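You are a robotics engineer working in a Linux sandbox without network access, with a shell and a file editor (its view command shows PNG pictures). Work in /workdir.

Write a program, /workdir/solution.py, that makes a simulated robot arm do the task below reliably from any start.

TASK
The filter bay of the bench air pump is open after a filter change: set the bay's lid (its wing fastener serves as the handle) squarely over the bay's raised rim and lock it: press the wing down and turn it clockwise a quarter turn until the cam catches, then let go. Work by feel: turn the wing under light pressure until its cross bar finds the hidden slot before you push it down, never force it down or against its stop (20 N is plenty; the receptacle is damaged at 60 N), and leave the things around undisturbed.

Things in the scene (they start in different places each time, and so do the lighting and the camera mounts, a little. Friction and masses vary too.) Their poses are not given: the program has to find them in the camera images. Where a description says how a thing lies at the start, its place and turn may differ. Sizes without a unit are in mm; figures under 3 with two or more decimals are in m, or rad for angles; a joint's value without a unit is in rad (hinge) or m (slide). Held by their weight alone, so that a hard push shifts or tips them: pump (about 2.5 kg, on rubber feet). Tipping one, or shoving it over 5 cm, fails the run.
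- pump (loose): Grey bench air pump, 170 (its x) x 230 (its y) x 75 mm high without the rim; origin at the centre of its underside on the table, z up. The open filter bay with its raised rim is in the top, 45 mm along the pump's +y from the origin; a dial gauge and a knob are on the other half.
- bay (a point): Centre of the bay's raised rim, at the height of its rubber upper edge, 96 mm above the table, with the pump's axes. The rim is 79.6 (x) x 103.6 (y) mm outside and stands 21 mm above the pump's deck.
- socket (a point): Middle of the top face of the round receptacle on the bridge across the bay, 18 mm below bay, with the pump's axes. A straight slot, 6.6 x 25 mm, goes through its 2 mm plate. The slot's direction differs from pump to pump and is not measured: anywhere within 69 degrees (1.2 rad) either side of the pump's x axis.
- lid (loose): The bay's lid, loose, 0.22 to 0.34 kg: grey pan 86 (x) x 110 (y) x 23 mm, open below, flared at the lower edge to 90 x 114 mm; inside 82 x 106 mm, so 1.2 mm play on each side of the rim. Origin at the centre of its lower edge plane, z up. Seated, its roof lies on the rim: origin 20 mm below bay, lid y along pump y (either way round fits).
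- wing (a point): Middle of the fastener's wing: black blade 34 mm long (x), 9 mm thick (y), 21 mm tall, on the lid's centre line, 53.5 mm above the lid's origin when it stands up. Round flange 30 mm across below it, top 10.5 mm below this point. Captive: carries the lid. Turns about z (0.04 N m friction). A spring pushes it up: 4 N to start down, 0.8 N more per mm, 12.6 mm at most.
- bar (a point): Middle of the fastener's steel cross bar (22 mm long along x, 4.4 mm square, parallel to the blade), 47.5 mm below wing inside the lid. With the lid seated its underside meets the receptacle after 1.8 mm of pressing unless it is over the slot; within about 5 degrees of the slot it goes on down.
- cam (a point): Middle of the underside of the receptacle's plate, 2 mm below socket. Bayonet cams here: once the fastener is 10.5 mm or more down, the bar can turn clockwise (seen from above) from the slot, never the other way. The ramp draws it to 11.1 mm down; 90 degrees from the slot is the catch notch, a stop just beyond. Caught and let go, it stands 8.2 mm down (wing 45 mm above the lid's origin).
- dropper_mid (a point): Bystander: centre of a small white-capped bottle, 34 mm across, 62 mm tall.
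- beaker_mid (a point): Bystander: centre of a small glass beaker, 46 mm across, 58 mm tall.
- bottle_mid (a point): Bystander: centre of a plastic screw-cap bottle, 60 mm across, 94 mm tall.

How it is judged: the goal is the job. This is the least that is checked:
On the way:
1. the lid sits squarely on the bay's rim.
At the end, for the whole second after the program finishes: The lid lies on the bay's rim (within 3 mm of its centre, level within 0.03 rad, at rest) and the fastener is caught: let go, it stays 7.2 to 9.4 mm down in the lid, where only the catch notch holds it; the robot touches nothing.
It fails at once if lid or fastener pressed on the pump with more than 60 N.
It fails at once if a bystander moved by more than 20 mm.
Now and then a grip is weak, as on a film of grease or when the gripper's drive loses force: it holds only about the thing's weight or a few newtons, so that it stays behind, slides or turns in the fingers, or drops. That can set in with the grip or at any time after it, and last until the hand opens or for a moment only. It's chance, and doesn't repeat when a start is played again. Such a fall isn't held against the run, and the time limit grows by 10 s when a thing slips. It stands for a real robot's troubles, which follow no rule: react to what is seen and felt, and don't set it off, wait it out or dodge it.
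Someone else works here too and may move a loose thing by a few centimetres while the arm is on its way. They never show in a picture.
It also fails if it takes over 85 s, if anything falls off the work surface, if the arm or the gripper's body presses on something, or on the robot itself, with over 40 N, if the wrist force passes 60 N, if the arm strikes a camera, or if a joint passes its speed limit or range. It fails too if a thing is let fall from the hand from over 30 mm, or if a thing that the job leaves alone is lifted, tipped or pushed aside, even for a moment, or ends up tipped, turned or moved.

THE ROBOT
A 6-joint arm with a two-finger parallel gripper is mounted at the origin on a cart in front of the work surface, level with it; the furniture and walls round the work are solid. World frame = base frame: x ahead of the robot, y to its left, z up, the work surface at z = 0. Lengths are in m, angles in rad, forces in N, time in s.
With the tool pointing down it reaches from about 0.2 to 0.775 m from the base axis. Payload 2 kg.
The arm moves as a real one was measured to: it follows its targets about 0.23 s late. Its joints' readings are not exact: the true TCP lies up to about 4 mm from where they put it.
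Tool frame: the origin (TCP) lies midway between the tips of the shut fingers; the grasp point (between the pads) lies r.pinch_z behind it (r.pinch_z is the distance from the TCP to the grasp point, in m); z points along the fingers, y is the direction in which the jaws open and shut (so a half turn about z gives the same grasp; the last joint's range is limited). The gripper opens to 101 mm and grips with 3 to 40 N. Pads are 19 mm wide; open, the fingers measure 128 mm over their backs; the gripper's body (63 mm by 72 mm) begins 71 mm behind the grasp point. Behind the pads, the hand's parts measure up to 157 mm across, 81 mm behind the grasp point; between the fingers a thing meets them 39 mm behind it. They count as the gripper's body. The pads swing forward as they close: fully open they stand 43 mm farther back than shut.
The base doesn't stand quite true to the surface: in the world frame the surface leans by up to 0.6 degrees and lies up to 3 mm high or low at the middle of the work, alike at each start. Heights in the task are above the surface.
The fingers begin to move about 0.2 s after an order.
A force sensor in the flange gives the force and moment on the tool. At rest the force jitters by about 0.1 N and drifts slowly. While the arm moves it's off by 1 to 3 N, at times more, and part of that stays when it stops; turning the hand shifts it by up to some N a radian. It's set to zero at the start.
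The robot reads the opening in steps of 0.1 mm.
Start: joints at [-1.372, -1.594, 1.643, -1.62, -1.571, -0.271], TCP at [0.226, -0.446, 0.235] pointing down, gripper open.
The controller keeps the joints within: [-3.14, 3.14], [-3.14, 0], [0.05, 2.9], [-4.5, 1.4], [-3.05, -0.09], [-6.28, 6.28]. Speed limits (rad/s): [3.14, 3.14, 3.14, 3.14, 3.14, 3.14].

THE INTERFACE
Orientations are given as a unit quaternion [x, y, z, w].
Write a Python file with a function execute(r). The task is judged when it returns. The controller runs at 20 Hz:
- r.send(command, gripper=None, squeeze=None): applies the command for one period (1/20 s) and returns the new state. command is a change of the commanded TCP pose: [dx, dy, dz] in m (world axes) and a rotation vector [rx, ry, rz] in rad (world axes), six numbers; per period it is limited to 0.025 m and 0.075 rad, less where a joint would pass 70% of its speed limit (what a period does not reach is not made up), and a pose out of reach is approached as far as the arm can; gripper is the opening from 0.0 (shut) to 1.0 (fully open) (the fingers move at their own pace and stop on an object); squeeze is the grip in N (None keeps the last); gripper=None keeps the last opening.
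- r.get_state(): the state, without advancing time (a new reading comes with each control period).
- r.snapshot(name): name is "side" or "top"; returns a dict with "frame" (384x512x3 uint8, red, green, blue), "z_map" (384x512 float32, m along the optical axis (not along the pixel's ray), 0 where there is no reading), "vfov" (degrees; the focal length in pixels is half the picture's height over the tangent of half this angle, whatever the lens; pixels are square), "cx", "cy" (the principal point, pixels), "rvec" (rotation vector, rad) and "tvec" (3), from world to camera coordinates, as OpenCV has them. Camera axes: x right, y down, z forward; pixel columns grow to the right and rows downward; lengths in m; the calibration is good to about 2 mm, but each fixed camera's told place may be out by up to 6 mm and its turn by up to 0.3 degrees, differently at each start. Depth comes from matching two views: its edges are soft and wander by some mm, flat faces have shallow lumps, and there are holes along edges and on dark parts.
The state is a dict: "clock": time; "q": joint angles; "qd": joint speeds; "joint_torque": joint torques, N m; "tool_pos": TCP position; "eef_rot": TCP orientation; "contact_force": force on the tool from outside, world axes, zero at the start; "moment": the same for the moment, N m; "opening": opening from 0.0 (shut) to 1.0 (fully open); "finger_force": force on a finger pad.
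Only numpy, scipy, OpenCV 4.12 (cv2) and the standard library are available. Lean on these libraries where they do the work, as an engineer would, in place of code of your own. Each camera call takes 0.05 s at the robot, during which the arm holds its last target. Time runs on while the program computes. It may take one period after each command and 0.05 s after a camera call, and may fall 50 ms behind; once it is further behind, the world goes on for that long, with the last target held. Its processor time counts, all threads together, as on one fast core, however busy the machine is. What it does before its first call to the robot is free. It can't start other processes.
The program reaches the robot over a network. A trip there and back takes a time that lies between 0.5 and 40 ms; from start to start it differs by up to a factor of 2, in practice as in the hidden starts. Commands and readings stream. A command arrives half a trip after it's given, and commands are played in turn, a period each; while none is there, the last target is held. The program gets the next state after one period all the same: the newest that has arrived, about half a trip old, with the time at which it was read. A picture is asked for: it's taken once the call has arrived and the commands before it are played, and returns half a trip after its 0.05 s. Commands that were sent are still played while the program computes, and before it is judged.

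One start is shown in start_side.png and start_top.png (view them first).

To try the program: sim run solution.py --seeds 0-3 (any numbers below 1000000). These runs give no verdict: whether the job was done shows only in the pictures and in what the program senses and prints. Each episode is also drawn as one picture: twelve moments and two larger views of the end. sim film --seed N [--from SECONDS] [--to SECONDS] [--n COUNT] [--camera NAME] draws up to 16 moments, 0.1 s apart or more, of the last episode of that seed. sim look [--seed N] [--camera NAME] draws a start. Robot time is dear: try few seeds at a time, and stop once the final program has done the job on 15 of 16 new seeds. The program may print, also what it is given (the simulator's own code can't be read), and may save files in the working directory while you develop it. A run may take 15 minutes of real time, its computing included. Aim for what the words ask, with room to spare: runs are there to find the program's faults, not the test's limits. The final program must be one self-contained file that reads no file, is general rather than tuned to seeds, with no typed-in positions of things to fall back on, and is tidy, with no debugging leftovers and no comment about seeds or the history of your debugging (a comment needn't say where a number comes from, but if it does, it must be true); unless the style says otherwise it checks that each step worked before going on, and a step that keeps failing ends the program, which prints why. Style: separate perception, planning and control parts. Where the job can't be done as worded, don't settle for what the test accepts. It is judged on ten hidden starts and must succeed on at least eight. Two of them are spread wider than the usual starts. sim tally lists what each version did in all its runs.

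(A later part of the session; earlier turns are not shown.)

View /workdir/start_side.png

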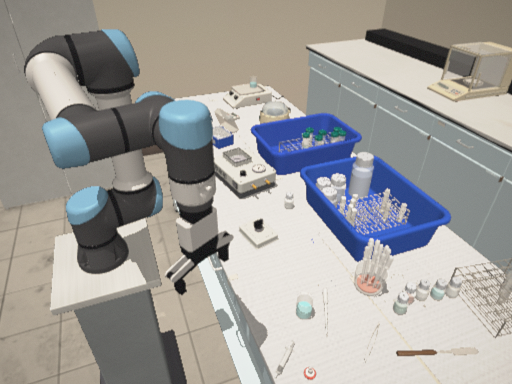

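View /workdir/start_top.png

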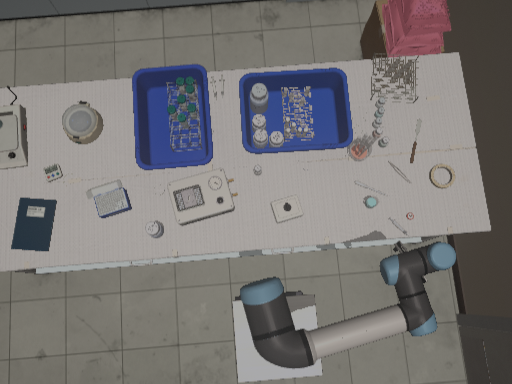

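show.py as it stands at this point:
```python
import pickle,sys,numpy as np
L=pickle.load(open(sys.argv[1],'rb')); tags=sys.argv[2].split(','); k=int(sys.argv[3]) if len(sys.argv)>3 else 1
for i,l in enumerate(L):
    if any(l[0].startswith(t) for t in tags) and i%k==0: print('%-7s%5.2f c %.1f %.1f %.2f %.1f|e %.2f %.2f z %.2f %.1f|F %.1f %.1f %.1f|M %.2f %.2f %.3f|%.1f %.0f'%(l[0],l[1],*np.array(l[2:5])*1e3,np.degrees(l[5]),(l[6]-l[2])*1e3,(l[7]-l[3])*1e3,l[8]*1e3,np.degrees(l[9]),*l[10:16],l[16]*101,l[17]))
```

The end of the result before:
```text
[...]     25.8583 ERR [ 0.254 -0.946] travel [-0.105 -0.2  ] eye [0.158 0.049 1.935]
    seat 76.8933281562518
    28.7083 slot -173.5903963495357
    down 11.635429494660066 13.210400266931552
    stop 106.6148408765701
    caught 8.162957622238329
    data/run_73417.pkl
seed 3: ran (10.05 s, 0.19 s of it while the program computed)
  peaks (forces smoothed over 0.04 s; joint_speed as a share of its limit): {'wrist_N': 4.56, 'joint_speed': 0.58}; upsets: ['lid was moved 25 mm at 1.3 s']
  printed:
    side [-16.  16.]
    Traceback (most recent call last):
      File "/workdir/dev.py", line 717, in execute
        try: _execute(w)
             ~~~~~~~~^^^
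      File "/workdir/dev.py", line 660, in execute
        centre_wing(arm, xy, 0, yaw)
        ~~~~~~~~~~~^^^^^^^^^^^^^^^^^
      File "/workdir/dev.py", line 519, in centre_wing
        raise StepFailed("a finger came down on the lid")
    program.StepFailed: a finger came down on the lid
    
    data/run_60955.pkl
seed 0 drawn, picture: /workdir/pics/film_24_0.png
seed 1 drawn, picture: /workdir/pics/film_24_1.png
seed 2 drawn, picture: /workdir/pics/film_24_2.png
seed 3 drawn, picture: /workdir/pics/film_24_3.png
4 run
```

```bash
cd /workdir; python3 show.py data/run_67036.pkl try_rim | head -45;  python3 show.py data/run_67036.pkl find_slot | awk 'NR<22||NR%3==0||NR>48'; python3 show.py data/run_67036.pkl lock,turn_cam,unload 2; echo; python3 show.py data/run_73417.pkl find_slot | tail -18;  python3 show.py data/run_73417.pkl turn_cam | tail -28; python3 show.py data/run_60955.pkl centre_wing 2 | tail -60
```

View /workdir/pics/film_24_3.png

```text
try_rim22.88 c 542.1 -154.9 144.17 -0.7|e -0.17 0.09 z 144.52 -0.7|F -4.9 -1.6 -2.8|M -0.05 0.15 0.044|7.4 35
try_rim22.93 c 542.1 -154.9 143.57 -0.7|e -0.16 0.09 z 144.51 -0.7|F -5.0 -1.3 -2.7|M -0.05 0.15 0.036|7.4 35
try_rim22.98 c 542.1 -154.9 142.97 -0.7|e -0.15 0.08 z 144.41 -0.7|F -5.1 -1.6 -2.7|M -0.06 0.15 0.054|7.4 35
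try_rim23.03 c 542.1 -154.9 142.37 -0.7|e -0.15 0.08 z 144.17 -0.7|F -5.2 -1.7 -2.4|M -0.06 0.16 0.036|7.4 35
try_rim23.08 c 542.1 -154.9 141.77 -0.7|e -0.15 0.08 z 143.83 -0.7|F -5.2 -1.7 -2.5|M -0.07 0.16 0.036|7.4 35
try_rim23.13 c 542.1 -154.9 141.17 -0.7|e -0.16 0.09 z 143.41 -0.7|F -4.8 -1.7 -2.3|M -0.06 0.15 0.037|7.4 35
try_rim23.18 c 542.1 -154.9 140.57 -0.7|e -0.16 0.09 z 142.93 -0.7|F -5.6 -1.6 -2.8|M -0.04 0.16 0.047|7.4 35
try_rim23.23 c 542.1 -154.9 139.97 -0.7|e -0.16 0.09 z 142.41 -0.7|F -5.3 -1.5 -2.3|M -0.05 0.17 0.043|7.4 35
try_rim23.28 c 542.1 -154.9 139.37 -0.7|e -0.16 0.09 z 141.86 -0.7|F -5.4 -1.9 -2.5|M -0.04 0.17 0.052|7.4 35
try_rim23.33 c 542.1 -154.9 138.77 -0.7|e -0.16 0.09 z 141.29 -0.7|F -5.1 -1.3 -2.5|M -0.05 0.15 0.043|7.4 35
try_rim23.38 c 542.1 -154.9 138.17 -0.7|e -0.16 0.09 z 140.72 -0.7|F -5.0 -1.7 -2.6|M -0.05 0.16 0.046|7.4 35
try_rim23.43 c 542.1 -154.9 137.57 -0.7|e -0.16 0.09 z 140.13 -0.7|F -5.0 -1.5 -2.3|M -0.06 0.17 0.040|7.4 35
try_rim23.48 c 542.1 -154.9 136.97 -0.7|e -0.16 0.09 z 139.55 -0.7|F -4.8 -1.5 -2.6|M -0.05 0.15 0.037|7.4 35
try_rim23.53 c 542.1 -154.9 136.37 -0.7|e -0.16 0.09 z 138.95 -0.7|F -5.0 -1.1 -2.9|M -0.04 0.16 0.045|7.4 35
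try_rim23.58 c 542.1 -154.9 135.77 -0.7|e -0.18 0.10 z 138.38 -0.7|F -6.4 -0.2 1.2|M 0.32 0.75 0.039|7.4 36
try_rim23.63 c 542.1 -154.8 135.29 -0.7|e -0.02 0.05 z 137.97 -0.7|F -6.2 -0.2 2.7|M 0.39 0.48 0.026|7.4 36
try_rim23.68 c 542.0 -154.7 134.95 -0.7|e 0.21 -0.00 z 137.58 -0.7|F -6.8 0.5 4.4|M 0.51 0.39 0.022|7.4 36
try_rim23.73 c 541.9 -154.6 134.79 -0.7|e 0.35 -0.08 z 137.10 -0.7|F -6.2 0.2 4.4|M 0.51 0.37 0.007|7.4 36
try_rim23.78 c 541.9 -154.5 134.63 -0.7|e 0.40 -0.15 z 136.62 -0.7|F -5.5 0.7 5.0|M 0.51 0.35 0.010|7.4 36
try_rim23.83 c 541.8 -154.4 134.53 -0.7|e 0.42 -0.22 z 136.21 -0.7|F -5.4 0.4 4.9|M 0.49 0.30 0.028|7.4 36
try_rim23.88 c 541.8 -154.3 134.42 -0.7|e 0.44 -0.26 z 135.89 -0.7|F -5.6 0.5 4.8|M 0.45 0.25 0.018|7.4 36
try_rim23.93 c 541.8 -154.2 134.30 -0.7|e 0.45 -0.32 z 135.62 -0.7|F -5.2 0.3 4.9|M 0.40 0.18 0.024|7.4 36
try_rim23.98 c 541.8 -154.1 134.19 -0.7|e 0.44 -0.37 z 135.42 -0.7|F -5.3 0.0 5.5|M 0.33 0.13 0.016|7.4 36
try_rim24.03 c 541.7 -154.0 134.14 -0.7|e 0.45 -0.42 z 135.25 -0.7|F -5.3 -0.4 5.1|M 0.23 0.10 0.023|7.4 36
try_rim24.08 c 541.7 -154.0 134.05 -0.7|e 0.46 -0.43 z 135.12 -0.7|F -4.8 -0.6 5.4|M 0.11 0.04 0.025|7.4 36
try_rim24.13 c 541.7 -153.9 133.99 -0.7|e 0.44 -0.44 z 135.00 -0.7|F -4.7 -0.6 5.4|M 0.02 0.00 0.018|7.4 36
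try_rim24.18 c 541.7 -153.9 133.93 -0.7|e 0.42 -0.44 z 134.90 -0.7|F -4.8 -1.0 5.6|M -0.07 -0.02 0.031|7.4 36
try_rim24.23 c 541.7 -153.9 133.88 -0.7|e 0.41 -0.44 z 134.82 -0.7|F -4.6 -1.2 5.7|M -0.14 -0.04 0.017|7.4 36
try_rim24.28 c 541.8 -153.8 133.85 -0.7|e 0.39 -0.42 z 134.74 -0.7|F -4.3 -1.2 5.7|M -0.23 -0.06 0.004|7.4 36
try_rim24.33 c 541.8 -153.8 133.82 -0.7|e 0.36 -0.42 z 134.69 -0.7|F -4.4 -1.9 5.9|M -0.28 -0.07 0.005|7.4 36
try_rim24.38 c 541.8 -153.8 133.80 -0.7|e 0.34 -0.38 z 134.63 -0.7|F -4.7 -2.0 5.6|M -0.34 -0.06 0.018|7.4 36
try_rim24.43 c 541.8 -153.9 133.76 -0.7|e 0.33 -0.34 z 134.57 -0.7|F -4.2 -2.1 5.9|M -0.38 -0.04 0.018|7.4 36
try_rim24.98 c 536.5 -158.6 140.97 -0.7|e 3.67 3.49 z 140.69 -0.7|F -5.0 -1.9 -3.0|M -0.05 0.14 0.025|7.4 35
try_rim25.03 c 536.5 -158.6 140.37 -0.7|e 2.74 2.63 z 140.89 -0.7|F -4.6 -1.6 -3.6|M -0.08 0.16 0.037|7.4 35
try_rim25.08 c 536.5 -158.6 139.77 -0.7|e 1.90 1.89 z 140.93 -0.7|F -5.0 -1.3 -3.7|M -0.06 0.19 0.042|7.4 35
try_rim25.13 c 536.5 -158.6 139.17 -0.7|e 1.26 1.32 z 140.80 -0.7|F -4.9 -1.7 -3.1|M -0.08 0.17 0.043|7.4 35
try_rim25.18 c 536.5 -158.6 138.57 -0.7|e 0.81 0.92 z 140.53 -0.7|F -5.1 -1.9 -3.1|M -0.06 0.16 0.037|7.4 35
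try_rim25.23 c 536.5 -158.6 137.97 -0.7|e 0.49 0.64 z 140.14 -0.7|F -4.6 -2.2 -2.9|M -0.06 0.18 0.054|7.4 35
try_rim25.28 c 536.5 -158.6 137.37 -0.7|e 0.27 0.45 z 139.69 -0.7|F -4.9 -2.0 -2.6|M -0.06 0.16 0.039|7.4 35
try_rim25.33 c 536.5 -158.6 136.77 -0.7|e 0.12 0.33 z 139.18 -0.7|F -5.3 -1.5 -3.0|M -0.06 0.17 0.053|7.4 35
try_rim25.38 c 536.5 -158.6 136.17 -0.7|e 0.03 0.25 z 138.64 -0.7|F -5.4 -1.3 -2.4|M 0.01 0.24 0.042|7.4 35
try_rim25.43 c 536.5 -158.6 135.57 -0.7|e -0.07 0.19 z 138.20 -0.7|F -8.0 -0.2 3.5|M 0.36 1.08 0.073|7.4 36
try_rim25.48 c 536.4 -158.5 135.32 -0.7|e 0.07 0.09 z 137.82 -0.7|F -8.2 0.2 4.2|M 0.46 1.15 0.060|7.4 36
try_rim25.53 c 536.2 -158.4 135.14 -0.7|e 0.21 -0.01 z 137.32 -0.7|F -8.5 -0.1 4.6|M 0.51 1.17 0.056|7.4 36
try_rim25.58 c 536.0 -158.3 134.99 -0.7|e 0.36 -0.09 z 136.84 -0.7|F -7.8 -0.0 4.2|M 0.52 1.17 0.051|7.4 36
find_slot32.53 c 543.8 -161.2 118.12 -0.7|e 0.00 0.00 z 117.89 -0.7|F -8.2 -0.2 3.8|M 0.41 1.13 0.040|7.4 36
find_slot32.58 c 543.8 -161.2 117.89 -0.7|e -0.01 0.01 z 117.88 -0.7|F -8.0 -0.0 4.0|M 0.37 1.05 0.035|7.4 36
find_slot32.63 c 543.8 -161.2 117.54 -0.7|e -0.02 0.01 z 117.96 -0.7|F -7.8 -0.8 3.9|M 0.34 1.02 0.039|7.4 36
find_slot32.68 c 543.8 -161.2 117.11 -0.7|e -0.03 0.01 z 118.02 -0.7|F -8.0 -0.7 4.2|M 0.32 0.99 0.045|7.4 36
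find_slot32.73 c 543.8 -161.2 116.66 -0.7|e -0.03 0.02 z 117.98 -0.7|F -7.9 -0.7 4.0|M 0.33 0.95 0.047|7.4 36
find_slot32.78 c 543.8 -161.2 116.23 -0.7|e -0.04 0.02 z 117.86 -0.7|F -7.9 -0.8 4.6|M 0.30 0.95 0.032|7.4 36
find_slot32.83 c 543.8 -161.2 115.88 -0.7|e -0.04 0.02 z 117.64 -0.7|F -8.0 -0.7 4.4|M 0.31 0.95 0.044|7.4 36
find_slot32.88 c 543.8 -161.2 115.65 -0.7|e -0.04 0.02 z 117.36 -0.7|F -7.7 -0.8 4.6|M 0.32 0.95 0.042|7.4 36
find_slot32.93 c 543.8 -161.2 115.57 -0.7|e -0.04 0.02 z 117.05 -0.7|F -8.1 -0.9 5.0|M 0.32 0.96 0.058|7.4 36
find_slot32.98 c 543.8 -161.2 115.57 -0.7|e -0.04 0.02 z 116.76 -0.7|F -8.2 -0.4 5.3|M 0.34 0.98 0.035|7.4 36
find_slot33.03 c 543.8 -161.2 115.57 -0.7|e -0.04 0.02 z 116.50 -0.7|F -8.2 -0.6 5.4|M 0.36 1.00 0.034|7.4 36
find_slot33.08 c 543.8 -161.2 115.57 -0.7|e -0.03 0.02 z 116.31 -0.7|F -8.2 -0.3 6.6|M 0.39 1.07 0.035|7.4 37
find_slot33.13 c 543.8 -161.2 115.57 -0.7|e -0.01 0.01 z 116.24 -0.7|F -8.7 0.2 8.0|M 0.52 1.28 0.036|7.4 37
find_slot33.18 c 543.8 -161.2 115.57 -0.7|e 0.01 0.00 z 116.22 -0.7|F -9.2 0.5 9.1|M 0.58 1.38 0.043|7.4 37
find_slot33.23 c 543.8 -161.2 115.57 -0.7|e 0.01 -0.01 z 116.20 -0.7|F -9.3 0.3 9.7|M 0.60 1.45 0.044|7.4 37
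find_slot33.28 c 543.8 -161.2 115.57 0.5|e 0.02 -0.00 z 116.20 -0.7|F -9.7 0.4 9.7|M 0.63 1.50 0.038|7.4 37
find_slot33.33 c 543.8 -161.2 115.56 1.8|e 0.03 -0.00 z 116.19 -0.7|F -9.7 0.5 9.8|M 0.64 1.53 0.023|7.4 37
find_slot33.38 c 543.8 -161.2 115.56 3.0|e 0.03 -0.01 z 116.18 -0.4|F -9.8 0.6 9.9|M 0.64 1.53 -0.005|7.4 37
find_slot33.43 c 543.8 -161.2 115.56 4.3|e 0.03 -0.01 z 116.17 0.0|F -9.5 0.2 10.7|M 0.64 1.54 -0.011|7.4 37
find_slot33.48 c 543.8 -161.2 115.57 5.5|e 0.03 -0.01 z 116.17 0.7|F -9.5 1.2 10.0|M 0.65 1.56 -0.013|7.4 37
find_slot33.53 c 543.8 -161.2 115.57 6.8|e 0.04 -0.02 z 116.17 1.6|F -10.1 0.0 10.3|M 0.63 1.54 -0.001|7.4 37
find_slot33.68 c 543.8 -161.2 115.57 10.5|e 0.04 -0.02 z 116.17 4.8|F -9.3 -0.0 10.3|M 0.61 1.54 -0.003|7.4 37
find_slot33.83 c 543.8 -161.2 115.56 14.3|e 0.04 -0.02 z 116.15 8.4|F -8.9 -0.5 9.7|M 0.59 1.50 -0.000|7.4 37
find_slot33.98 c 543.8 -161.2 115.56 18.0|e 0.05 -0.02 z 116.15 12.1|F -9.9 -0.9 9.9|M 0.55 1.48 0.003|7.4 37
find_slot34.13 c 543.8 -161.2 115.56 21.8|e 0.04 -0.02 z 116.13 15.8|F -10.2 -1.5 9.2|M 0.54 1.44 0.012|7.4 37
find_slot34.28 c 543.8 -161.2 115.54 25.5|e 0.04 -0.02 z 116.10 19.6|F -10.1 -1.3 9.0|M 0.50 1.38 0.019|7.4 37
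find_slot34.43 c 543.8 -161.2 115.51 29.3|e 0.04 -0.01 z 116.05 23.3|F -10.2 -1.8 8.1|M 0.46 1.31 0.008|7.4 37
find_slot34.58 c 543.8 -161.2 115.48 33.0|e 0.02 -0.01 z 115.99 27.1|F -9.8 -2.9 7.2|M 0.40 1.23 0.023|7.4 37
lock   34.78 c 543.8 -161.2 115.19 29.1|e -0.02 0.01 z 116.05 29.8|F -9.0 -2.5 6.4|M 0.35 1.13 0.054|7.4 37
lock   34.88 c 543.8 -161.2 114.39 29.1|e -0.01 0.01 z 115.98 29.5|F -9.6 -2.1 6.9|M 0.37 1.18 0.106|7.4 37
lock   34.98 c 543.8 -161.2 113.59 29.1|e 0.02 0.01 z 115.63 29.3|F -9.9 -2.4 8.1|M 0.48 1.36 0.092|7.4 37
lock   35.08 c 543.8 -161.2 112.79 29.1|e 0.05 -0.03 z 114.99 29.2|F -8.5 -3.5 6.7|M 0.22 0.99 0.135|7.4 37
lock   35.18 c 543.8 -161.2 111.99 29.1|e 0.11 -0.07 z 114.32 29.1|F -8.9 -3.0 7.4|M 0.21 0.97 0.139|7.4 37
lock   35.28 c 543.8 -161.2 111.19 29.1|e 0.13 -0.08 z 113.60 29.1|F -9.4 -2.8 8.0|M 0.26 1.04 0.140|7.4 37
lock   35.38 c 543.8 -161.2 110.39 29.1|e 0.14 -0.09 z 112.85 29.1|F -8.9 -2.9 8.8|M 0.27 1.10 0.140|7.4 37
lock   35.48 c 543.8 -161.2 109.59 29.1|e 0.15 -0.10 z 112.10 29.1|F -9.5 -3.1 9.1|M 0.31 1.17 0.142|7.4 37
lock   35.58 c 543.8 -161.2 108.79 29.1|e 0.15 -0.09 z 111.33 29.1|F -9.2 -3.2 9.8|M 0.35 1.24 0.134|7.4 37
lock   35.68 c 543.8 -161.2 107.99 29.1|e 0.16 -0.09 z 110.56 29.1|F -9.7 -2.9 9.8|M 0.40 1.29 0.121|7.4 37
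lock   35.78 c 543.8 -161.2 107.19 29.1|e 0.16 -0.08 z 109.77 29.1|F -9.7 -2.6 10.4|M 0.43 1.34 0.102|7.4 37
lock   35.88 c 543.8 -161.2 106.39 29.1|e 0.17 -0.09 z 109.02 29.1|F -10.5 -2.7 11.3|M 0.48 1.41 0.102|7.4 37
lock   35.98 c 543.8 -161.2 105.71 29.1|e 0.19 -0.09 z 108.26 29.1|F -10.3 -2.3 12.1|M 0.52 1.47 0.121|7.4 37
lock   36.08 c 543.8 -161.2 105.71 29.1|e 0.20 -0.09 z 107.53 29.1|F -10.5 -2.1 12.9|M 0.56 1.53 0.106|7.4 38
lock   36.18 c 543.8 -161.2 105.71 29.1|e 0.20 -0.10 z 107.02 29.1|F -10.5 -2.2 12.8|M 0.59 1.57 0.102|7.4 38
lock   36.28 c 543.8 -161.2 105.71 29.1|e 0.20 -0.09 z 106.76 29.1|F -10.6 -2.0 13.0|M 0.61 1.61 0.110|7.4 38
turn_cam36.38 c 543.8 -161.2 105.71 24.6|e 0.21 -0.09 z 106.65 29.0|F -10.8 -2.0 12.7|M 0.61 1.63 0.099|7.4 38
turn_cam36.48 c 543.8 -161.2 105.71 20.1|e 0.21 -0.09 z 106.60 27.7|F -10.1 -1.9 12.8|M 0.62 1.63 0.113|7.4 38
turn_cam36.58 c 543.8 -161.2 105.71 15.6|e 0.21 -0.09 z 106.59 24.9|F -10.5 -1.3 13.3|M 0.63 1.64 0.107|7.4 38
turn_cam36.68 c 543.8 -161.2 105.71 11.1|e 0.20 -0.10 z 106.57 21.2|F -10.4 -1.5 12.2|M 0.64 1.64 0.089|7.4 38
turn_cam36.78 c 543.8 -161.2 105.71 6.6|e 0.20 -0.09 z 106.57 17.0|F -10.8 -0.3 13.1|M 0.65 1.66 0.098|7.4 38
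turn_cam36.88 c 543.8 -161.2 105.71 2.1|e 0.20 -0.09 z 106.57 12.7|F -10.9 -0.1 13.1|M 0.68 1.65 0.093|7.4 38
turn_cam36.98 c 543.8 -161.2 105.71 -2.4|e 0.19 -0.09 z 106.56 8.3|F -9.4 0.2 13.4|M 0.67 1.66 0.089|7.4 38
turn_cam37.08 c 543.8 -161.2 105.71 -6.9|e 0.19 -0.09 z 106.56 3.8|F -10.2 -0.7 13.6|M 0.70 1.66 0.078|7.4 38
turn_cam37.18 c 543.8 -161.2 105.71 -11.4|e 0.19 -0.09 z 106.56 -0.7|F -9.8 0.1 13.1|M 0.71 1.65 0.099|7.4 38
turn_cam37.28 c 543.8 -161.2 105.71 -15.9|e 0.19 -0.09 z 106.56 -5.2|F -9.3 0.5 12.2|M 0.73 1.65 0.073|7.4 38
turn_cam37.38 c 543.8 -161.2 105.71 -20.4|e 0.19 -0.09 z 106.56 -9.7|F -9.0 0.7 13.6|M 0.74 1.63 0.082|7.4 38
turn_cam37.48 c 543.8 -161.2 105.71 -24.9|e 0.19 -0.08 z 106.55 -14.2|F -9.6 0.7 12.2|M 0.75 1.64 0.066|7.4 38
turn_cam37.58 c 543.8 -161.2 105.71 -29.4|e 0.19 -0.08 z 106.55 -18.7|F -8.6 1.4 11.9|M 0.78 1.63 0.064|7.4 38
turn_cam37.68 c 543.8 -161.2 105.71 -33.9|e 0.19 -0.07 z 106.56 -23.2|F -8.7 1.9 13.1|M 0.78 1.62 0.066|7.4 38
turn_cam37.78 c 543.8 -161.2 105.71 -38.4|e 0.18 -0.07 z 106.55 -27.7|F -7.9 2.1 13.2|M 0.79 1.61 0.059|7.4 38
turn_cam37.88 c 543.8 -161.2 105.71 -42.9|e 0.18 -0.07 z 106.55 -32.2|F -8.6 2.0 14.0|M 0.80 1.60 0.055|7.4 38
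turn_cam37.98 c 543.8 -161.2 105.71 -47.4|e 0.18 -0.07 z 106.55 -36.7|F -6.6 2.3 13.0|M 0.81 1.58 0.055|7.4 38
turn_cam38.08 c 543.8 -161.2 105.71 -48.6|e 0.18 -0.07 z 106.55 -41.1|F -6.9 2.4 14.0|M 0.81 1.57 0.062|7.4 38
turn_cam38.18 c 543.8 -161.2 105.71 -49.8|e 0.18 -0.07 z 106.55 -44.7|F -6.8 2.5 13.9|M 0.81 1.56 0.053|7.4 38
turn_cam38.28 c 543.8 -161.2 105.71 -51.0|e 0.19 -0.06 z 106.55 -47.1|F -6.4 3.2 12.3|M 0.83 1.55 0.055|7.4 38
turn_cam38.38 c 543.8 -161.2 105.71 -52.2|e 0.18 -0.06 z 106.55 -48.9|F -5.9 2.2 13.6|M 0.83 1.53 0.046|7.4 38
turn_cam38.48 c 543.8 -161.2 105.71 -53.4|e 0.18 -0.06 z 106.55 -50.4|F -5.9 3.2 13.1|M 0.82 1.54 0.044|7.4 38
turn_cam38.58 c 543.8 -161.2 105.71 -54.6|e 0.18 -0.06 z 106.54 -51.7|F -6.2 3.0 12.9|M 0.84 1.54 0.049|7.4 38
turn_cam38.68 c 543.8 -161.2 105.71 -55.8|e 0.18 -0.06 z 106.55 -52.9|F -5.3 2.9 12.8|M 0.83 1.53 0.048|7.4 38
turn_cam38.78 c 543.8 -161.2 105.71 -57.0|e 0.18 -0.06 z 106.55 -54.1|F -4.9 2.6 13.0|M 0.82 1.53 0.046|7.4 38
turn_cam38.88 c 543.8 -161.2 105.71 -58.2|e 0.18 -0.06 z 106.54 -55.4|F -5.9 2.3 13.0|M 0.83 1.52 0.054|7.4 38
turn_cam38.98 c 543.8 -161.2 105.71 -59.4|e 0.18 -0.06 z 106.55 -56.6|F -4.9 3.6 13.0|M 0.84 1.53 0.045|7.4 38
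turn_cam39.08 c 543.8 -161.2 105.71 -60.6|e 0.18 -0.06 z 106.55 -57.8|F -5.4 3.3 13.1|M 0.86 1.51 0.053|7.4 38
turn_cam39.18 c 543.8 -161.2 105.71 -61.8|e 0.19 -0.06 z 106.55 -59.0|F -5.9 3.3 13.0|M 0.86 1.49 0.058|7.4 38
turn_cam39.28 c 543.8 -161.2 105.71 -63.0|e 0.20 -0.05 z 106.55 -60.2|F -5.2 2.6 13.0|M 0.86 1.46 0.093|7.4 38
turn_cam39.38 c 543.8 -161.2 105.71 -64.2|e 0.27 -0.03 z 106.56 -61.4|F -3.7 3.0 12.7|M 0.87 1.13 0.114|7.4 38
turn_cam39.48 c 543.8 -161.2 105.71 -65.4|e 0.36 -0.02 z 106.58 -62.6|F -3.3 2.9 12.3|M 0.87 0.83 0.116|7.4 38
turn_cam39.58 c 543.8 -161.2 105.71 -66.6|e 0.45 -0.00 z 106.60 -63.8|F -2.1 3.0 11.8|M 0.87 0.57 0.139|7.4 38
turn_cam39.68 c 543.8 -161.2 105.71 -67.8|e 0.49 0.01 z 106.60 -64.9|F -1.3 3.2 12.3|M 0.87 0.46 0.206|7.4 38
turn_cam39.78 c 543.8 -161.2 105.71 -69.0|e 0.51 0.02 z 106.61 -66.1|F -1.6 2.2 11.3|M 0.85 0.38 0.278|7.4 38
turn_cam39.88 c 543.8 -161.2 105.71 -70.2|e 0.52 0.03 z 106.61 -67.3|F -1.0 2.4 11.6|M 0.87 0.40 0.352|7.4 38
turn_cam39.98 c 543.8 -161.2 105.71 -71.4|e 0.52 0.03 z 106.60 -68.5|F -1.0 2.9 11.0|M 0.84 0.38 0.429|7.4 38
turn_cam40.08 c 544.4 -161.2 106.60 -66.1|e 0.01 0.00 z 106.61 -69.6|F -0.8 2.1 10.2|M 0.77 0.24 0.480|7.4 39
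turn_cam40.18 c 544.4 -161.2 106.60 -66.1|e 0.02 0.04 z 106.72 -69.0|F -0.5 2.0 7.1|M 0.60 0.37 0.353|7.4 37
turn_cam40.28 c 544.4 -161.2 106.60 -66.1|e 0.05 0.05 z 106.80 -67.7|F -1.6 2.4 7.4|M 0.57 0.56 0.252|7.4 37
unload 40.38 c 544.4 -161.2 107.00 -66.1|e 0.11 0.03 z 106.97 -66.9|F -2.2 2.0 7.4|M 0.58 0.68 0.220|7.4 37
unload 40.48 c 544.4 -161.2 107.40 -66.1|e 0.12 0.03 z 107.17 -66.5|F -2.3 1.8 7.8|M 0.58 0.76 0.193|7.4 37
unload 40.58 c 544.4 -161.2 107.80 -66.1|e 0.12 0.03 z 107.46 -66.3|F -2.5 2.1 7.7|M 0.62 0.84 0.179|7.4 37
unload 40.68 c 544.4 -161.2 108.20 -66.1|e 0.10 0.04 z 107.78 -66.2|F -2.5 1.7 7.8|M 0.62 0.89 0.180|7.4 37
unload 40.78 c 544.4 -161.2 108.60 -66.1|e 0.10 0.05 z 108.14 -66.1|F -2.7 2.2 7.5|M 0.63 0.88 0.188|7.4 37
unload 40.88 c 544.4 -161.2 109.00 -66.1|e 0.09 0.04 z 108.51 -66.1|F -2.8 2.4 7.2|M 0.60 0.85 0.191|7.4 37
unload 40.98 c 544.4 -161.2 109.40 -66.1|e 0.09 0.05 z 108.89 -66.1|F -2.8 2.1 6.5|M 0.59 0.83 0.182|7.4 37
unload 41.08 c 544.4 -161.2 109.80 -66.1|e 0.08 0.05 z 109.27 -66.1|F -2.7 2.0 6.4|M 0.55 0.78 0.191|7.4 37
unload 41.18 c 544.4 -161.2 110.20 -66.1|e 0.08 0.05 z 109.65 -66.1|F -2.4 1.9 6.2|M 0.56 0.75 0.186|7.4 37
unload 41.28 c 544.4 -161.2 110.60 -66.1|e 0.06 0.06 z 110.00 -66.1|F -1.4 1.4 3.2|M 0.42 0.52 0.178|7.4 36
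unload 41.38 c 544.4 -161.1 110.06 -66.1|e -0.03 0.01 z 110.13 -66.1|F 0.2 0.5 -1.1|M 0.11 -0.03 0.188|7.4 36
unload 41.48 c 544.4 -161.1 110.06 -66.1|e -0.03 0.00 z 110.17 -66.1|F 1.0 0.7 -2.1|M -0.05 -0.30 0.181|7.4 35
unload 41.58 c 544.4 -161.1 110.06 -66.1|e -0.01 0.01 z 110.13 -66.1|F 0.7 0.3 -0.9|M 0.00 -0.15 0.168|7.4 36
unload 41.68 c 544.4 -161.1 110.06 -66.1|e -0.00 0.01 z 110.11 -66.1|F -0.2 0.8 -0.1|M 0.01 -0.05 0.196|7.4 36

find_slot27.86 c 483.4 -39.9 115.94 -173.6|e 0.03 -0.01 z 116.85 -173.6|F -4.1 0.2 5.0|M 0.23 0.66 0.038|7.4 37
find_slot27.91 c 483.4 -39.9 115.94 -173.6|e 0.03 -0.00 z 116.65 -173.6|F -4.3 0.2 6.0|M 0.24 0.67 0.028|7.4 37
find_slot27.96 c 483.4 -39.9 115.94 -173.6|e 0.04 -0.01 z 116.50 -173.6|F -4.1 0.3 5.2|M 0.27 0.69 0.040|7.4 37
find_slot28.01 c 483.4 -39.9 115.94 -173.6|e 0.04 -0.01 z 116.40 -173.6|F -4.0 0.2 5.6|M 0.26 0.71 0.041|7.4 37
find_slot28.06 c 483.4 -39.9 115.94 -173.6|e 0.04 -0.01 z 116.34 -173.6|F -4.4 0.1 5.5|M 0.26 0.71 0.027|7.4 37
find_slot28.11 c 483.4 -39.9 115.88 -173.6|e 0.04 -0.01 z 116.29 -173.6|F -4.4 0.2 5.9|M 0.27 0.71 0.025|7.4 37
find_slot28.16 c 483.4 -39.9 115.82 -173.6|e 0.04 -0.01 z 116.26 -173.6|F -4.4 -0.0 5.2|M 0.27 0.73 0.031|7.4 37
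find_slot28.21 c 483.4 -39.9 115.76 -173.6|e 0.04 -0.01 z 116.23 -173.6|F -4.2 0.1 5.6|M 0.27 0.73 0.031|7.4 37
find_slot28.26 c 483.4 -39.9 115.70 -173.6|e 0.04 -0.01 z 116.20 -173.6|F -4.3 0.3 5.8|M 0.28 0.73 0.030|7.4 37
find_slot28.31 c 483.4 -39.9 115.64 -173.6|e 0.04 -0.01 z 116.16 -173.6|F -4.5 0.2 5.8|M 0.26 0.74 0.029|7.4 37
find_slot28.36 c 483.4 -39.9 115.58 -173.6|e 0.04 -0.01 z 116.11 -173.6|F -4.4 0.3 5.6|M 0.29 0.74 0.032|7.4 37
find_slot28.41 c 483.4 -39.9 115.52 -173.6|e 0.05 -0.00 z 116.06 -173.6|F -4.2 0.4 5.9|M 0.27 0.74 0.037|7.4 37
find_slot28.46 c 483.4 -39.9 115.46 -173.6|e 0.04 -0.01 z 116.01 -173.6|F -4.1 0.2 5.8|M 0.28 0.75 0.033|7.4 37
find_slot28.51 c 483.4 -39.9 115.40 -173.6|e 0.04 -0.01 z 115.95 -173.6|F -4.2 -0.0 5.7|M 0.27 0.75 0.038|7.4 37
find_slot28.56 c 483.4 -39.9 115.34 -173.6|e 0.05 -0.00 z 115.90 -173.6|F -4.2 0.3 6.1|M 0.28 0.76 0.027|7.4 37
find_slot28.61 c 483.4 -39.9 115.28 -173.6|e 0.05 -0.00 z 115.84 -173.6|F -4.2 0.4 5.9|M 0.30 0.76 0.027|7.4 37
find_slot28.66 c 483.4 -39.9 115.22 -173.6|e 0.04 -0.01 z 115.78 -173.6|F -4.0 -0.1 6.0|M 0.28 0.76 0.022|7.4 37
find_slot28.71 c 483.4 -39.9 115.16 -173.6|e 0.04 -0.01 z 115.73 -173.6|F -4.2 -0.2 6.2|M 0.28 0.78 0.046|7.4 37
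turn_cam33.51 c 483.4 -39.9 106.08 -269.9|e 0.19 -0.05 z 106.75 -267.0|F -7.1 2.7 13.3|M 0.57 1.57 0.059|7.4 38
turn_cam33.56 c 483.4 -39.9 106.08 -270.5|e 0.19 -0.05 z 106.75 -267.6|F -7.1 2.7 13.2|M 0.56 1.57 0.080|7.4 38
turn_cam33.61 c 483.4 -39.9 106.08 -271.1|e 0.18 -0.05 z 106.75 -268.2|F -7.0 2.6 13.5|M 0.56 1.59 0.062|7.4 38
turn_cam33.66 c 483.4 -39.9 106.08 -271.7|e 0.19 -0.05 z 106.75 -268.8|F -6.9 2.5 13.5|M 0.56 1.58 0.059|7.4 38
turn_cam33.71 c 483.4 -39.9 106.08 -272.3|e 0.19 -0.05 z 106.75 -269.4|F -7.0 2.1 13.5|M 0.55 1.57 0.076|7.4 38
turn_cam33.76 c 483.4 -39.9 106.08 -272.9|e 0.20 -0.05 z 106.75 -270.0|F -7.1 2.0 13.1|M 0.54 1.54 0.085|7.4 38
turn_cam33.81 c 483.4 -39.9 106.08 -273.5|e 0.20 -0.06 z 106.75 -270.6|F -6.6 2.6 12.9|M 0.54 1.50 0.108|7.4 38
turn_cam33.86 c 483.4 -39.9 106.08 -274.1|e 0.23 -0.06 z 106.76 -271.2|F -6.8 2.4 12.5|M 0.50 1.27 0.103|7.4 38
turn_cam33.91 c 483.4 -39.9 106.08 -274.7|e 0.29 -0.06 z 106.78 -271.8|F -6.2 1.8 12.2|M 0.49 1.15 0.102|7.4 38
turn_cam33.96 c 483.4 -39.9 106.08 -275.3|e 0.34 -0.08 z 106.80 -272.4|F -5.2 1.5 12.1|M 0.47 1.02 0.106|7.4 38
turn_cam34.01 c 483.4 -39.9 106.08 -275.9|e 0.38 -0.09 z 106.82 -273.0|F -4.7 2.3 12.1|M 0.44 0.88 0.108|7.4 38
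turn_cam34.06 c 483.4 -39.9 106.08 -276.5|e 0.43 -0.09 z 106.84 -273.6|F -3.7 2.2 12.5|M 0.43 0.74 0.114|7.4 38
turn_cam34.11 c 483.4 -39.9 106.08 -277.1|e 0.47 -0.10 z 106.85 -274.2|F -3.3 2.7 12.5|M 0.42 0.60 0.123|7.4 38
turn_cam34.16 c 483.4 -39.9 106.08 -277.7|e 0.52 -0.11 z 106.87 -274.8|F -3.5 2.4 11.7|M 0.40 0.47 0.116|7.4 38
turn_cam34.21 c 483.4 -39.9 106.08 -278.3|e 0.57 -0.11 z 106.90 -275.4|F -2.8 2.4 11.8|M 0.40 0.33 0.127|7.4 38
turn_cam34.26 c 483.4 -39.9 106.08 -278.9|e 0.61 -0.12 z 106.92 -276.0|F -2.0 2.2 11.9|M 0.39 0.23 0.143|7.4 38
turn_cam34.31 c 483.4 -39.9 106.08 -279.5|e 0.64 -0.13 z 106.92 -276.6|F -2.2 2.2 11.5|M 0.36 0.18 0.170|7.4 38
turn_cam34.36 c 483.4 -39.9 106.08 -280.1|e 0.65 -0.13 z 106.93 -277.2|F -3.0 2.2 11.9|M 0.35 0.14 0.194|7.4 38
turn_cam34.41 c 483.4 -39.9 106.08 -280.7|e 0.66 -0.13 z 106.93 -277.8|F -2.7 2.6 11.6|M 0.35 0.11 0.244|7.4 38
turn_cam34.46 c 483.4 -39.9 106.08 -281.3|e 0.66 -0.13 z 106.93 -278.4|F -2.1 1.7 11.3|M 0.34 0.08 0.286|7.4 38
turn_cam34.51 c 483.4 -39.9 106.08 -281.9|e 0.66 -0.12 z 106.93 -279.0|F -2.3 2.5 11.5|M 0.35 0.10 0.315|7.4 38
turn_cam34.56 c 483.4 -39.9 106.08 -282.5|e 0.67 -0.13 z 106.93 -279.6|F -2.7 2.7 11.2|M 0.34 0.10 0.353|7.4 38
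turn_cam34.61 c 484.0 -40.1 106.93 -279.6|e -0.00 0.00 z 106.93 -280.2|F -2.7 2.3 11.2|M 0.33 0.09 0.403|7.4 38
turn_cam34.66 c 484.0 -40.1 106.93 -277.2|e 0.01 0.00 z 106.95 -280.7|F -2.5 2.3 10.6|M 0.28 0.08 0.417|7.4 38
turn_cam34.71 c 484.0 -40.1 106.93 -277.2|e 0.03 -0.00 z 107.01 -280.7|F -2.8 1.7 8.7|M 0.25 0.13 0.369|7.4 38
turn_cam34.76 c 484.0 -40.1 106.93 -277.2|e 0.04 0.01 z 107.05 -280.1|F -3.2 2.4 7.7|M 0.31 0.24 0.258|7.4 37
turn_cam34.81 c 484.0 -40.1 106.93 -277.2|e 0.07 0.01 z 107.12 -279.4|F -3.2 1.7 8.3|M 0.31 0.44 0.222|7.4 37
turn_cam34.86 c 484.0 -40.1 106.93 -277.2|e 0.12 -0.01 z 107.21 -278.8|F -4.0 1.9 8.6|M 0.38 0.65 0.187|7.4 37
centre_wing 2.83 c 584.7 -283.5 61.67 -135.6|e 1.80 -1.80 z 69.46 -135.6|F 0.3 -1.1 -0.1|M -0.00 0.01 0.008|55.0 0
centre_wing 2.93 c 584.7 -283.5 61.67 -135.6|e 0.78 -0.79 z 65.12 -135.6|F 0.2 -1.3 -0.6|M -0.00 -0.01 0.019|55.0 0
centre_wing 3.03 c 584.7 -283.5 61.67 -135.6|e 0.35 -0.35 z 63.17 -135.6|F 0.2 -1.6 -0.5|M -0.01 -0.01 0.005|55.0 0
centre_wing 3.13 c 584.7 -283.5 61.67 -135.6|e 0.14 -0.14 z 62.30 -135.6|F 0.1 -1.4 -0.3|M -0.02 -0.01 0.004|55.0 0
centre_wing 3.23 c 584.7 -283.5 61.67 -135.6|e 0.06 -0.06 z 61.94 -135.6|F 0.2 -1.8 -0.3|M -0.03 -0.00 0.012|55.0 0
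centre_wing 3.33 c 584.7 -283.5 61.67 -135.6|e 0.02 -0.02 z 61.78 -135.6|F 0.4 -1.6 -0.0|M -0.02 -0.01 0.013|55.0 0
centre_wing 3.43 c 584.7 -283.5 60.17 -135.6|e 0.01 -0.01 z 61.71 -135.6|F 0.3 -1.6 -0.1|M -0.01 -0.01 0.011|55.0 0
centre_wing 3.53 c 584.7 -283.5 57.17 -135.6|e 0.03 -0.03 z 61.43 -135.6|F 0.2 -1.5 -0.0|M -0.01 -0.01 0.008|55.0 0
centre_wing 3.63 c 584.7 -283.5 54.17 -135.6|e 0.04 -0.03 z 60.01 -135.6|F 0.5 -1.6 -0.5|M -0.02 0.00 0.016|55.0 0
centre_wing 3.73 c 584.7 -283.5 51.17 -135.6|e 0.02 -0.02 z 57.75 -135.6|F 0.2 -1.5 0.4|M -0.01 -0.02 0.013|55.0 0
centre_wing 3.83 c 584.7 -283.5 50.00 -135.6|e 0.02 -0.02 z 55.09 -135.6|F 0.4 -0.9 -0.1|M -0.03 -0.02 0.003|55.0 0
centre_wing 3.93 c 584.7 -283.5 50.00 -135.6|e -0.02 0.01 z 52.61 -135.6|F 0.4 -0.8 0.2|M -0.02 0.00 0.019|55.0 0
centre_wing 4.03 c 584.7 -283.5 50.00 -135.6|e -0.03 0.01 z 51.18 -135.6|F 0.4 -1.5 -0.1|M -0.02 -0.01 0.010|55.0 0
centre_wing 4.13 c 584.7 -283.5 50.00 -135.6|e -0.02 0.01 z 50.51 -135.6|F 0.2 -1.3 -0.0|M -0.02 -0.00 -0.005|55.0 0
centre_wing 4.23 c 584.7 -283.5 50.00 -135.6|e -0.01 0.00 z 50.22 -135.6|F 0.1 -1.2 0.2|M -0.02 -0.00 0.012|55.0 0
centre_wing 4.33 c 584.7 -283.5 50.00 -135.6|e -0.00 -0.01 z 50.10 -135.6|F -0.3 -1.3 -0.3|M -0.02 -0.01 0.005|52.0 0
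centre_wing 4.43 c 584.7 -283.5 50.00 -135.6|e -0.00 -0.00 z 50.04 -135.6|F -0.1 -1.5 0.0|M -0.02 -0.01 0.005|39.4 0
centre_wing 4.53 c 584.7 -283.5 50.00 -135.6|e -0.00 0.00 z 50.02 -135.6|F -0.3 -1.4 0.1|M -0.02 -0.00 0.009|26.6 0
centre_wing 4.63 c 584.7 -283.5 50.00 -135.6|e -0.00 0.00 z 50.01 -135.6|F -0.2 -1.3 -0.1|M -0.01 -0.01 0.001|13.9 0
centre_wing 4.73 c 584.7 -283.5 50.00 -135.6|e 0.07 -0.05 z 50.15 -135.6|F -0.5 -1.2 1.5|M 0.02 0.05 -0.015|8.2 12
centre_wing 4.83 c 584.7 -283.5 50.00 -135.6|e 0.07 -0.05 z 50.14 -135.6|F -0.3 -1.1 1.3|M 0.03 0.04 0.001|8.2 12
centre_wing 4.93 c 584.7 -283.5 50.00 -135.6|e 0.07 -0.05 z 50.14 -135.6|F -0.4 -1.2 1.4|M 0.03 0.04 -0.012|8.2 12
centre_wing 5.03 c 584.7 -283.5 50.00 -135.6|e -0.00 -0.00 z 50.01 -135.6|F -0.1 -1.1 -0.1|M -0.00 0.00 -0.001|17.6 0
centre_wing 5.13 c 584.7 -283.5 50.00 -135.6|e 0.00 0.00 z 50.00 -135.6|F -0.1 -1.5 0.0|M -0.02 0.01 0.008|30.3 0
centre_wing 5.23 c 584.7 -283.5 50.00 -135.6|e -0.00 -0.01 z 50.00 -135.6|F -0.2 -1.1 -0.0|M -0.01 0.00 0.005|43.0 0
centre_wing 5.33 c 584.7 -283.5 51.40 -135.6|e -0.00 -0.01 z 50.00 -135.6|F 0.1 -1.1 0.1|M -0.01 0.00 0.020|54.6 0
centre_wing 5.43 c 584.7 -283.5 59.60 -135.6|e -0.06 0.04 z 50.28 -135.6|F -0.1 -1.2 -0.2|M -0.02 -0.01 0.010|55.0 0
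centre_wing 5.53 c 584.7 -283.5 64.67 -135.6|e -0.10 0.07 z 52.92 -135.6|F 0.3 -0.9 -1.0|M -0.01 -0.01 0.017|55.0 0
centre_wing 5.63 c 584.7 -283.5 64.67 -134.9|e 0.01 -0.02 z 57.80 -135.6|F 0.4 -1.5 -0.3|M -0.02 -0.01 0.015|55.0 0
centre_wing 5.73 c 584.7 -283.5 64.67 -132.7|e 0.08 -0.06 z 61.44 -135.4|F -0.0 -1.3 0.5|M -0.02 -0.02 0.014|55.0 0
centre_wing 5.83 c 584.7 -283.5 64.67 -129.2|e 0.05 -0.04 z 63.24 -134.6|F 0.5 -1.5 -0.8|M -0.02 -0.01 -0.002|55.0 0
centre_wing 5.93 c 584.7 -283.5 64.67 -124.5|e 0.03 -0.03 z 64.06 -132.7|F 0.3 -0.4 -0.5|M -0.02 -0.00 0.003|55.0 0
centre_wing 6.03 c 584.7 -283.5 64.67 -118.7|e 0.02 -0.01 z 64.41 -129.6|F -0.3 -1.2 -0.4|M -0.01 -0.01 0.002|55.0 0
centre_wing 6.13 c 584.7 -283.5 64.67 -111.9|e 0.00 -0.01 z 64.56 -125.4|F 0.4 -1.8 -0.6|M -0.00 -0.01 -0.008|55.0 0
centre_wing 6.23 c 584.7 -283.5 64.67 -104.5|e -0.00 -0.00 z 64.62 -120.1|F -1.1 -1.3 -0.5|M -0.01 -0.01 0.001|55.0 0
centre_wing 6.33 c 584.7 -283.5 64.67 -96.7|e -0.00 -0.00 z 64.65 -113.8|F -0.4 -0.5 -1.9|M -0.02 -0.01 0.004|55.0 0
centre_wing 6.43 c 584.7 -283.5 64.67 -88.6|e -0.00 -0.01 z 64.66 -106.8|F 0.7 -1.0 -1.4|M -0.01 -0.02 0.014|55.0 0
centre_wing 6.53 c 584.7 -283.5 64.67 -80.6|e -0.00 0.00 z 64.66 -99.3|F -0.9 -0.5 -0.6|M 0.00 -0.00 -0.003|55.0 0
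centre_wing 6.63 c 584.7 -283.5 64.67 -72.9|e -0.01 -0.00 z 64.66 -91.5|F 1.3 1.0 -0.3|M 0.01 0.00 0.000|55.0 0
centre_wing 6.73 c 584.7 -283.5 64.67 -65.8|e -0.00 -0.00 z 64.67 -83.7|F 0.8 0.2 -0.5|M -0.00 -0.01 -0.007|55.0 0
centre_wing 6.83 c 584.7 -283.5 64.67 -59.5|e -0.01 -0.00 z 64.66 -76.1|F -0.6 0.0 -1.3|M 0.00 0.01 -0.012|55.0 0
centre_wing 6.93 c 584.7 -283.5 64.67 -54.2|e -0.00 0.00 z 64.66 -69.0|F 0.5 -0.3 -0.9|M 0.01 -0.00 -0.004|55.0 0
centre_wing 7.03 c 584.7 -283.5 64.67 -50.1|e -0.01 -0.00 z 64.66 -62.6|F 0.2 -0.9 -1.1|M -0.01 -0.00 0.001|55.0 0
centre_wing 7.13 c 584.7 -283.5 64.67 -47.2|e -0.00 0.00 z 64.67 -57.0|F 0.9 0.1 -2.5|M -0.00 0.01 -0.007|55.0 0
centre_wing 7.23 c 584.7 -283.5 64.67 -45.8|e -0.00 0.00 z 64.66 -52.6|F 0.6 -0.6 -1.0|M 0.01 0.00 0.001|55.0 0
centre_wing 7.33 c 584.7 -283.5 64.67 -45.6|e -0.00 0.00 z 64.66 -49.3|F -1.1 -0.4 -0.3|M 0.01 0.01 0.001|55.0 0
centre_wing 7.43 c 584.7 -283.5 64.67 -45.6|e -0.00 0.00 z 64.66 -47.4|F -0.1 0.2 -1.2|M 0.00 0.01 -0.010|55.0 0
centre_wing 7.53 c 584.7 -283.5 64.67 -45.6|e -0.00 0.00 z 64.66 -46.4|F 0.2 -0.2 -1.0|M 0.01 0.00 0.004|55.0 0
centre_wing 7.63 c 584.7 -283.5 64.67 -45.6|e -0.00 0.00 z 64.66 -46.0|F 0.2 0.0 -1.0|M -0.00 0.02 0.002|55.0 0
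centre_wing 7.73 c 584.7 -283.5 64.67 -45.6|e -0.00 0.00 z 64.67 -45.8|F -0.1 -0.3 -0.5|M 0.01 -0.00 -0.013|55.0 0
centre_wing 7.83 c 584.7 -283.5 64.67 -45.6|e -0.01 -0.00 z 64.66 -45.7|F -0.2 -0.1 -0.9|M 0.00 -0.00 -0.002|55.0 0
centre_wing 7.93 c 584.7 -283.5 64.67 -45.6|e -0.00 0.00 z 64.66 -45.6|F -0.1 -0.2 -0.6|M 0.00 -0.00 -0.004|55.0 0
centre_wing 8.03 c 584.7 -283.5 64.67 -45.6|e 0.00 0.00 z 64.67 -45.6|F -0.3 -0.2 -0.7|M 0.01 0.01 -0.004|55.0 0
centre_wing 8.13 c 584.7 -283.5 61.67 -45.6|e 0.01 -0.01 z 64.64 -45.6|F -0.3 -0.2 -0.5|M 0.01 -0.00 -0.010|55.0 0
centre_wing 8.23 c 584.7 -283.5 58.67 -45.6|e 0.04 -0.03 z 63.85 -45.6|F -0.4 0.2 -0.5|M -0.00 0.01 -0.014|55.0 0
centre_wing 8.33 c 584.7 -283.5 55.67 -45.6|e 0.03 -0.02 z 61.95 -45.6|F 0.1 -0.2 -0.3|M -0.01 -0.00 -0.008|55.0 0
centre_wing 8.43 c 584.7 -283.5 52.67 -45.6|e 0.02 -0.02 z 59.45 -45.6|F -0.1 -0.5 0.2|M 0.01 0.01 -0.002|55.0 0
centre_wing 8.53 c 584.7 -283.5 50.00 -45.6|e 0.01 -0.01 z 56.66 -45.6|F -0.2 -0.2 -0.3|M 0.00 0.01 -0.008|55.0 0
centre_wing 8.63 c 584.7 -283.5 50.00 -45.6|e 0.00 0.00 z 53.83 -45.6|F -0.4 0.5 -0.6|M 0.01 -0.00 -0.003|55.0 0
centre_wing 8.73 c 584.7 -283.5 52.74 -45.6|e 0.07 -0.04 z 52.08 -45.6|F -1.5 0.9 3.8|M 0.31 0.24 0.054|55.0 2
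```

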